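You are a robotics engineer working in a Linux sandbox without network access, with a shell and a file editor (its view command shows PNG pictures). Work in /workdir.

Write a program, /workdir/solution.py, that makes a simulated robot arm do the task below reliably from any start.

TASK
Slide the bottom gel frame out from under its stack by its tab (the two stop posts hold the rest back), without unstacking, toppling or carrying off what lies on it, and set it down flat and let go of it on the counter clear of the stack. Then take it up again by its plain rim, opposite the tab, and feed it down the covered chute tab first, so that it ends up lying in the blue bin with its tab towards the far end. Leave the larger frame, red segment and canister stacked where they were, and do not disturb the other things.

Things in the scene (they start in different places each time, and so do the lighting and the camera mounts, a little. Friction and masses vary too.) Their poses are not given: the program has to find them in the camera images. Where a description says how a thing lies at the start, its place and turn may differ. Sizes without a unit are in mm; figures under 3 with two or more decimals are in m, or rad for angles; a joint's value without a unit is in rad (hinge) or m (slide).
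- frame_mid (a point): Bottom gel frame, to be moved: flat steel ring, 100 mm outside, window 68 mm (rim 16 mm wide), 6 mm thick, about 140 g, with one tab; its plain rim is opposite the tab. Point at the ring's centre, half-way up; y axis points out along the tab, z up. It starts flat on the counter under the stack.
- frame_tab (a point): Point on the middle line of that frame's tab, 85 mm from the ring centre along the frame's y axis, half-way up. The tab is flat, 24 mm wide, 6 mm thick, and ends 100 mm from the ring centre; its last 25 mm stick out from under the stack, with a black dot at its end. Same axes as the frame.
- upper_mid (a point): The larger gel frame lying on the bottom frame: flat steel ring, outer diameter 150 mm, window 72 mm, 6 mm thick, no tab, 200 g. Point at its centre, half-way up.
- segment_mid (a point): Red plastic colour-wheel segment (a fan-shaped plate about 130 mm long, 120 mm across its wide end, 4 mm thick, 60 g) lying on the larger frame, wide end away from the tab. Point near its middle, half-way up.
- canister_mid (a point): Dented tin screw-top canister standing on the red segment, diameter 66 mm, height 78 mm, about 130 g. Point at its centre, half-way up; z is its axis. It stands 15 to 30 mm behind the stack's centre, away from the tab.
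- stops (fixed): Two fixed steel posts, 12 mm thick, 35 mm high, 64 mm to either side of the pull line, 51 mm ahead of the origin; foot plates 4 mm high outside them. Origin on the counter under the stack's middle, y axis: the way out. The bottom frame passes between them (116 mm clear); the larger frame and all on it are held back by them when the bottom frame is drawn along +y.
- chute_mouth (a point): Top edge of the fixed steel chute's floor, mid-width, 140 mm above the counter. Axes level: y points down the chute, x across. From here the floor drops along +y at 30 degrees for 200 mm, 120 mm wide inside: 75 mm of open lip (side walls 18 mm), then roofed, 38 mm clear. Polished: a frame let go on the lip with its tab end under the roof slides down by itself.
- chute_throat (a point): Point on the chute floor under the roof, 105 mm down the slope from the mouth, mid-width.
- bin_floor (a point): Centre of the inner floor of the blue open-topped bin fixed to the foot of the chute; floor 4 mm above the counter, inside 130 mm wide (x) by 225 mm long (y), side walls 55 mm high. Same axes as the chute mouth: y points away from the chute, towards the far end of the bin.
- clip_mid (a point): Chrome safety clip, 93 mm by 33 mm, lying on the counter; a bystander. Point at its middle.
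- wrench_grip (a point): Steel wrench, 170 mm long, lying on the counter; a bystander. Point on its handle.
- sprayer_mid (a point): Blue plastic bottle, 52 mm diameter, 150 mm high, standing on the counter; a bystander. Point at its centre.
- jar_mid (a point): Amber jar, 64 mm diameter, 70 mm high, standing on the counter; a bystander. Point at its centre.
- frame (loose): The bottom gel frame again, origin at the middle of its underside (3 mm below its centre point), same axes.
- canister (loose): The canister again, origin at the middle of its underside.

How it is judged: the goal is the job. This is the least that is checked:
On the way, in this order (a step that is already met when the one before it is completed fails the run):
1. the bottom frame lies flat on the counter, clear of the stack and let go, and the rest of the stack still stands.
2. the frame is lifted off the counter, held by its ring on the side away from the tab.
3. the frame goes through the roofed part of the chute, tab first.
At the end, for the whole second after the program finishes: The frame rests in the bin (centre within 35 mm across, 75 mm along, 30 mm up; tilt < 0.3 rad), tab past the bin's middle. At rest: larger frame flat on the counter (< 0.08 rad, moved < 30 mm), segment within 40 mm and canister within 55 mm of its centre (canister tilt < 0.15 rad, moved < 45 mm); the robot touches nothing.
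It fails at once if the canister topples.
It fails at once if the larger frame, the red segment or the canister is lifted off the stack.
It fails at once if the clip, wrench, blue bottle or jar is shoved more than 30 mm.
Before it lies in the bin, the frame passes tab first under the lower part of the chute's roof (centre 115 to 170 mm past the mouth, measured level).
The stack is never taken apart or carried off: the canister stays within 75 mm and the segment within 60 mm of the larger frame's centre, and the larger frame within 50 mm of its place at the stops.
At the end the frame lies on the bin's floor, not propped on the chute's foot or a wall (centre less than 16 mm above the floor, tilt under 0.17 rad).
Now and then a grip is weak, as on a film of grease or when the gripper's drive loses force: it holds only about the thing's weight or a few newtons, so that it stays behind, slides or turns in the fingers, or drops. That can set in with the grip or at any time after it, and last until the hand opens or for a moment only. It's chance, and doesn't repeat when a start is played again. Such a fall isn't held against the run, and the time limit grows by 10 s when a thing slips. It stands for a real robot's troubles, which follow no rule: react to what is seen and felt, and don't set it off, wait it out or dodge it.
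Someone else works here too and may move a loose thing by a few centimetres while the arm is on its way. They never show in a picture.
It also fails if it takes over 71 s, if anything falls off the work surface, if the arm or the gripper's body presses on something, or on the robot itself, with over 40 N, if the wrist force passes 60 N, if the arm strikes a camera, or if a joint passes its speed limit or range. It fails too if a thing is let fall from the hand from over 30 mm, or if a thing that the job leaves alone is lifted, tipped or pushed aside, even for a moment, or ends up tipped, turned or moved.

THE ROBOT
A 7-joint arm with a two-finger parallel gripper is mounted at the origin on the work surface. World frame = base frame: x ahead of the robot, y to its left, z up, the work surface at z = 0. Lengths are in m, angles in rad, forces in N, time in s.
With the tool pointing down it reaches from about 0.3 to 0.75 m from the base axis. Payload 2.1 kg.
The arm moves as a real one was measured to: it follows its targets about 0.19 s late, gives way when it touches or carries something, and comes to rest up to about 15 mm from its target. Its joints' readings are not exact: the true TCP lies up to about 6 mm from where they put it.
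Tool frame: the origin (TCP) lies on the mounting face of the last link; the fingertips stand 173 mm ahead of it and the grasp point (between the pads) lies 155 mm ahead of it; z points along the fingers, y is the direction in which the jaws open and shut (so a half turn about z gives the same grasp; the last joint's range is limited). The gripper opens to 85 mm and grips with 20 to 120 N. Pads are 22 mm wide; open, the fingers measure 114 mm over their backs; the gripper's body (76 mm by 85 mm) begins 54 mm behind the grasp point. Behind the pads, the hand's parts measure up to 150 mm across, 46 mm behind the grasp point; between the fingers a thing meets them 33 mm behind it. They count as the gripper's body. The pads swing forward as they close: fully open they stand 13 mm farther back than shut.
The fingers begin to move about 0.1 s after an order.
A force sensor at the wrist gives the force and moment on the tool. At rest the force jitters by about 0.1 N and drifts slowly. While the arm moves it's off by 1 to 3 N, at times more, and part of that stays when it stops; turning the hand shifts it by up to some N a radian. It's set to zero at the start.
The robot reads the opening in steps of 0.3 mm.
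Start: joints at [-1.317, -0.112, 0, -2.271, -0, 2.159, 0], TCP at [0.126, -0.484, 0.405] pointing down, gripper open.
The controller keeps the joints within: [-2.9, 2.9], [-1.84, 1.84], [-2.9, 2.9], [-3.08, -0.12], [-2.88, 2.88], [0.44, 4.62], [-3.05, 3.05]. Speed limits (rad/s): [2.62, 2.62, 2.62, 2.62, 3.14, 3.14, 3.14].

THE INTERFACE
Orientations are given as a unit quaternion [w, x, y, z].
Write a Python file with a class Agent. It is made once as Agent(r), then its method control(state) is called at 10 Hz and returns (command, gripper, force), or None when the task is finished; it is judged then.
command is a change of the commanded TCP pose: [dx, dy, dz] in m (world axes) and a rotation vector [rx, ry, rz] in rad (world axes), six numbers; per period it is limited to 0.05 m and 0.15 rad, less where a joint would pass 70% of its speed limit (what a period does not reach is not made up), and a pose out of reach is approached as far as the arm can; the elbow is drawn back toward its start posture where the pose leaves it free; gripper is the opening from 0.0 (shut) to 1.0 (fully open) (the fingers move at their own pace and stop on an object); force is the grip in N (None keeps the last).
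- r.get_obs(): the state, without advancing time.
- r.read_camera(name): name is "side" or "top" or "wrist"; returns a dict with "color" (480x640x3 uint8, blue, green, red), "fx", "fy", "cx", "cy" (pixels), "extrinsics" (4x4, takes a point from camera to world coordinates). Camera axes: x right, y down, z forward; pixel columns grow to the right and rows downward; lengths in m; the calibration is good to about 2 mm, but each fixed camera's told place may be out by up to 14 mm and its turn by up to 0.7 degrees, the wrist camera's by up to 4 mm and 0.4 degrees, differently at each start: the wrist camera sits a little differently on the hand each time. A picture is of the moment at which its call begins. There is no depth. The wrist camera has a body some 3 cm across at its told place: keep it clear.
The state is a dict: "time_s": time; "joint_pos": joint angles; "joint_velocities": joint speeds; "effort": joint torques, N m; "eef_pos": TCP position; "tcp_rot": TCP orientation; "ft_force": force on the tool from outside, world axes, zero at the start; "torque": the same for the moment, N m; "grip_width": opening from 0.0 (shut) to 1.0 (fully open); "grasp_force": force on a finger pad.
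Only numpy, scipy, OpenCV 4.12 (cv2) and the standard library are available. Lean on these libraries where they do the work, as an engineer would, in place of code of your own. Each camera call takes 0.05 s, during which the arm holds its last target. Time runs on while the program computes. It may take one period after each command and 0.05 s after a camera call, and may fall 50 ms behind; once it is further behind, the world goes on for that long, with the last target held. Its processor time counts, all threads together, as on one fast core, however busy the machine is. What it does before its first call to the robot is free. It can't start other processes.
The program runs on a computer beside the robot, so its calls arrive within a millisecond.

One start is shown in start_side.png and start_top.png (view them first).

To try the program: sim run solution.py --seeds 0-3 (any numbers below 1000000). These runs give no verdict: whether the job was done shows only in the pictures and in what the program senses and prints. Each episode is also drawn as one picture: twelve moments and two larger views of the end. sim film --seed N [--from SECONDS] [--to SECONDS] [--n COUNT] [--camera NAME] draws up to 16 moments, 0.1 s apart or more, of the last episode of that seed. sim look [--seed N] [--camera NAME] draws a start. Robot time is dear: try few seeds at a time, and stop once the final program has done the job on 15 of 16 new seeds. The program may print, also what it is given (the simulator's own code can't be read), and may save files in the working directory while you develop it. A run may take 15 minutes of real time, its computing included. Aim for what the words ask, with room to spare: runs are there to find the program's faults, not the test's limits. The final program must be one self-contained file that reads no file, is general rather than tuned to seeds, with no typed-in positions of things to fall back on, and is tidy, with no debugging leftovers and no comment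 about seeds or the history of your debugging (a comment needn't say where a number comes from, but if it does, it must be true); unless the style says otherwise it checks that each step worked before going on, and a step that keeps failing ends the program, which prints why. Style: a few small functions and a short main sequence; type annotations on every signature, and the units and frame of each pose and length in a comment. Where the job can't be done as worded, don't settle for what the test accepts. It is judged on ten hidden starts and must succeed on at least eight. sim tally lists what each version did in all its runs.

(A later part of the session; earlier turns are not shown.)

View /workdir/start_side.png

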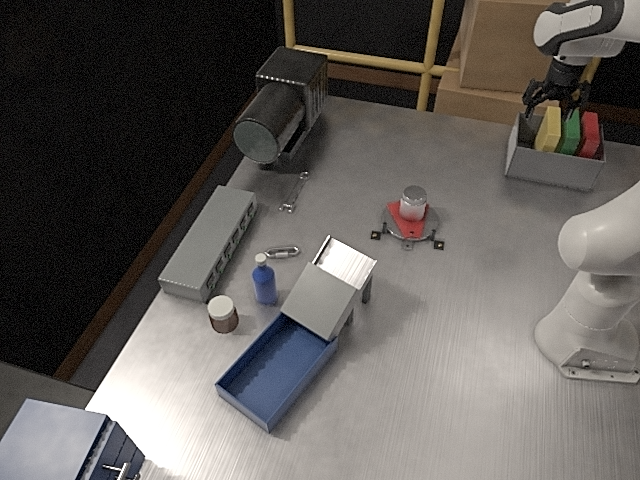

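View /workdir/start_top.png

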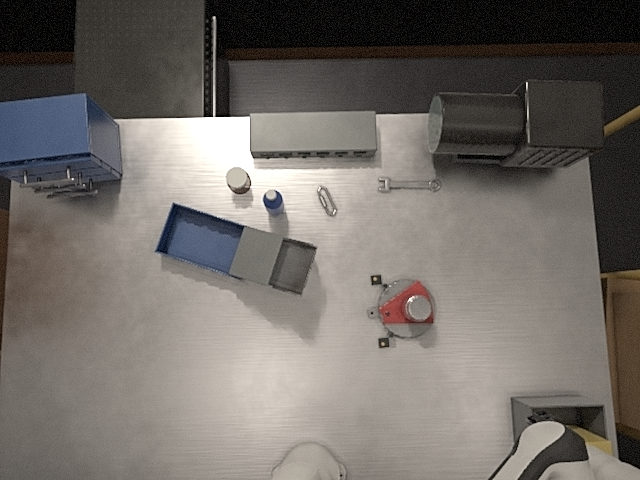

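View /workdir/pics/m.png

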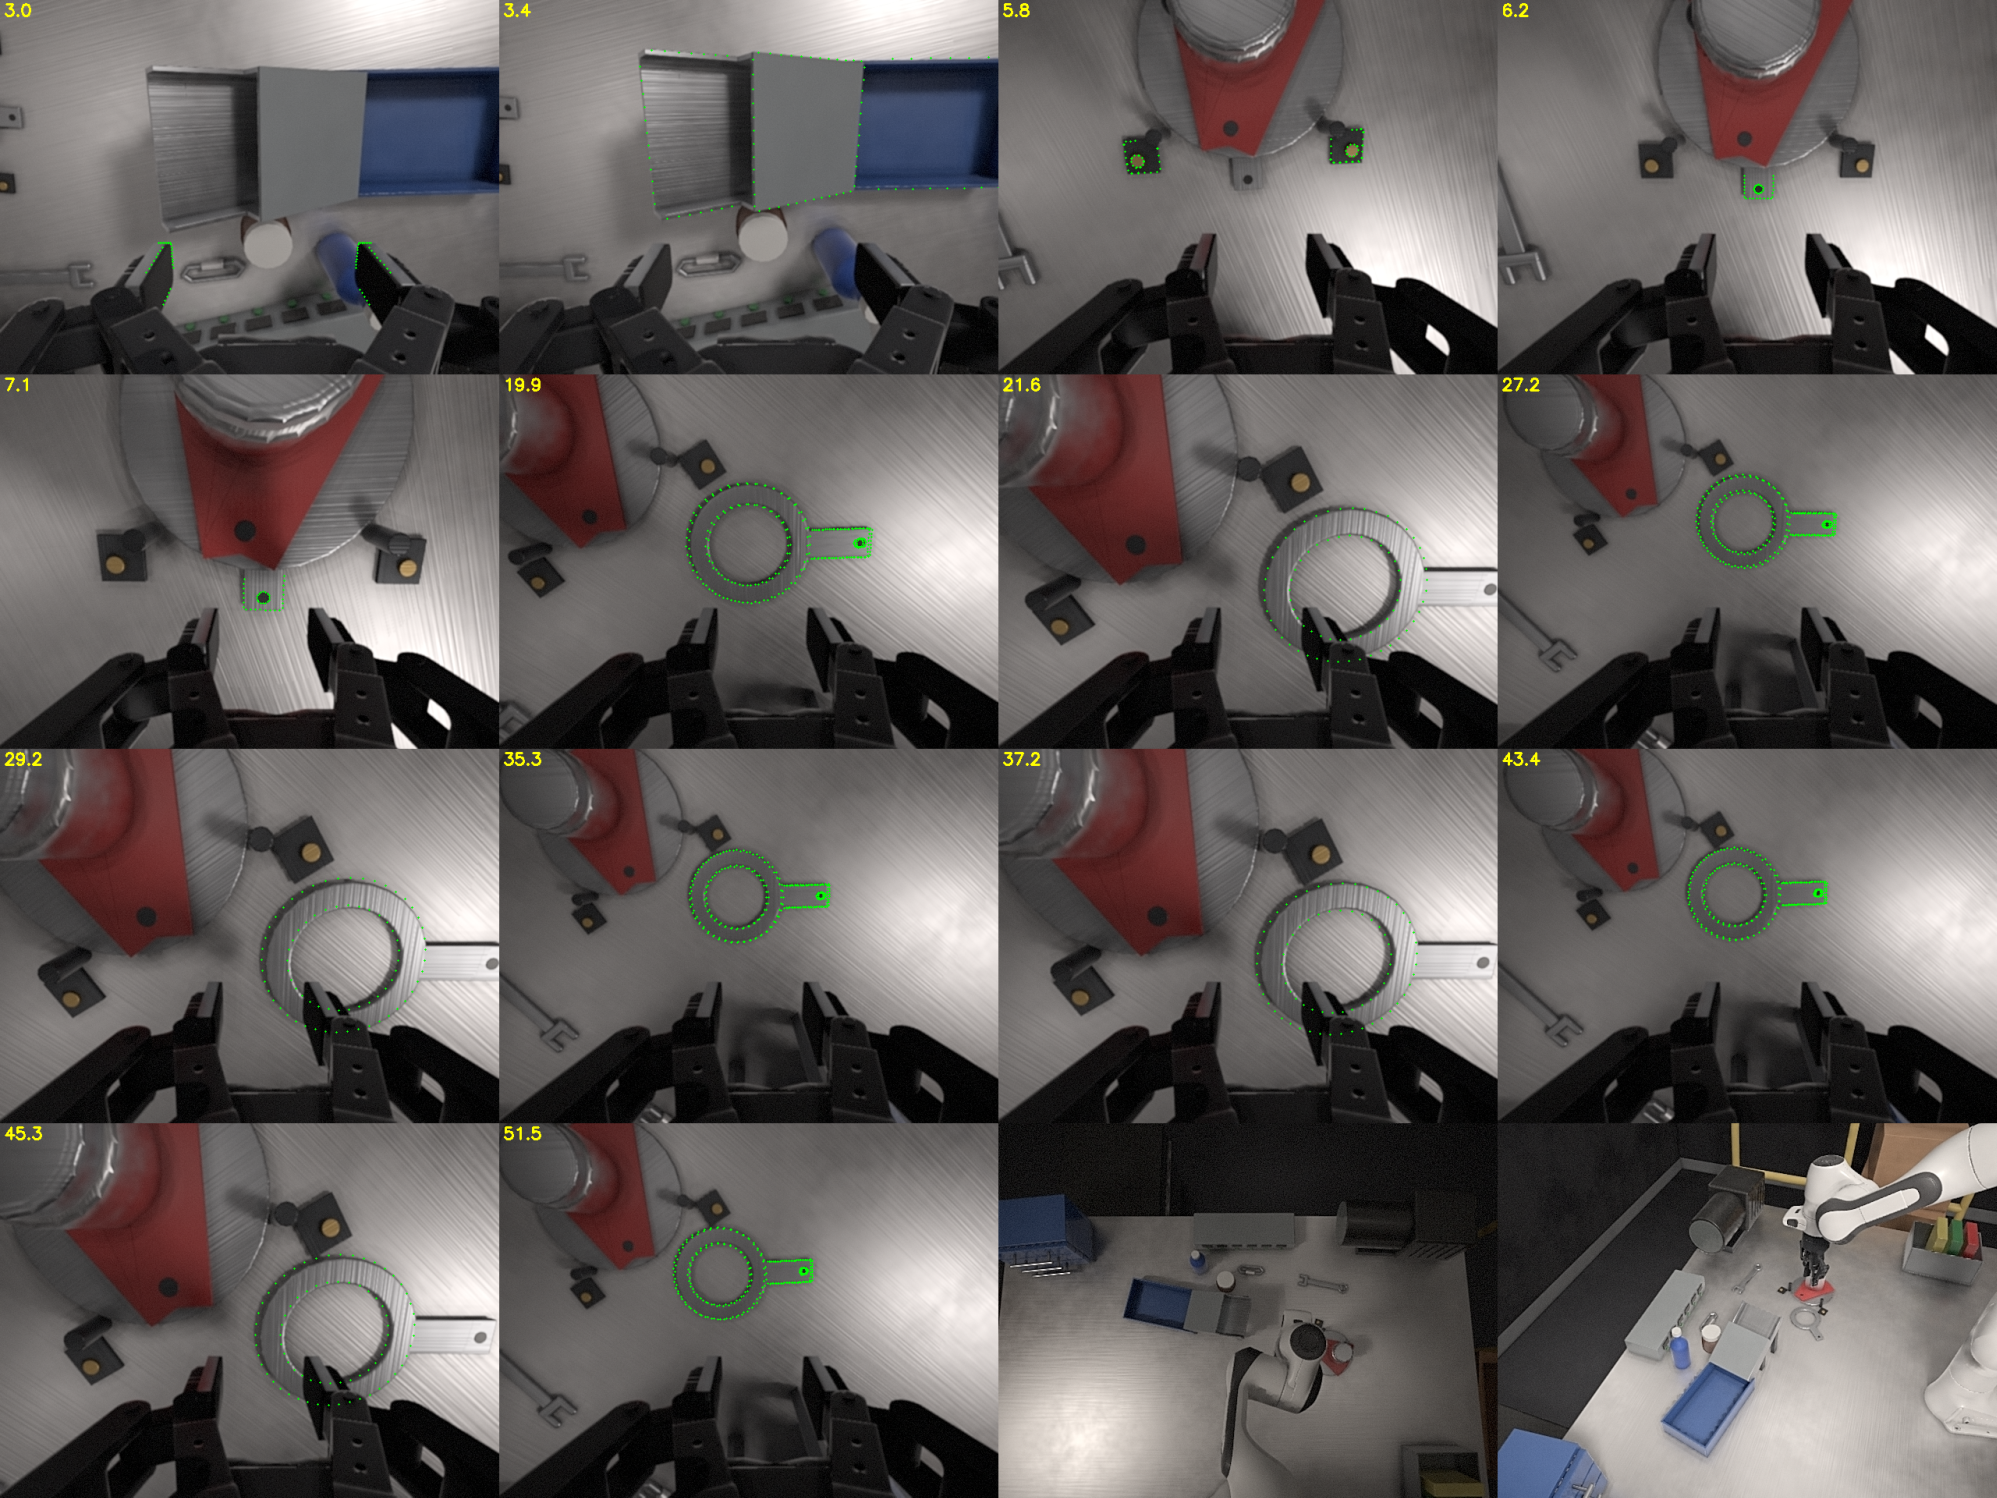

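```bash
cd /workdir; cat > id.py <<'E'
import pickle,glob,numpy as np
from scipy.spatial.transform import Rotation as Rot
np.set_printoptions(precision=3,suppress=True,linewidth=170)
for ax in range(4):
    A=[];b=[]
    for f in glob.glob('d/p_*')+glob.glob('d/old/p_*'):
        log,_=pickle.load(open(f,'rb'))
        t=np.array([l[0]['time_s'] for l in log])
        if ax<3: y=np.array([l[0]['eef_pos'][ax] for l in log]);u=np.array([l[1][ax] for l in log])
        else: y=np.array([Rot.from_quat(l[0]['tcp_rot'],scalar_first=True).as_euler('ZYX')[0] for l in log]);u=np.array([Rot.from_quat(l[2]).as_euler('ZYX')[0] for l in log])
        for k in range(8,len(t)):
            if t[k]-t[k-6]<.65: A.append(np.r_[u[k-5:k][::-1]-u[k],np.sign(np.round(y[k]-y[k-1],4))]);b.append(y[k]-u[k])
    A=np.array(A);b=np.array(b);w=np.linalg.lstsq(A,b,rcond=None)[0];print(ax,np.r_[1-w[:5].sum(),w[:5]],w[5]*1e3,np.std(b-A@w)*1e3)
E
python3 id.py
```

```text
0 [ 2.419 -5.728  6.14  -3.066  1.55  -0.316] -2.407712120251377 4.116605356956775
1 [-0.214  0.888 -0.239  0.638  0.089 -0.162] -0.27635484929754933 2.665372800883743
2 [-0.18   0.395  0.561  0.329 -0.163  0.059] 0.5631001743396468 2.2018600685748324
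3 [ 0.339 -0.159 -0.456  3.474 -3.789  1.592] -6.220861715959449 30.086531142695215
```

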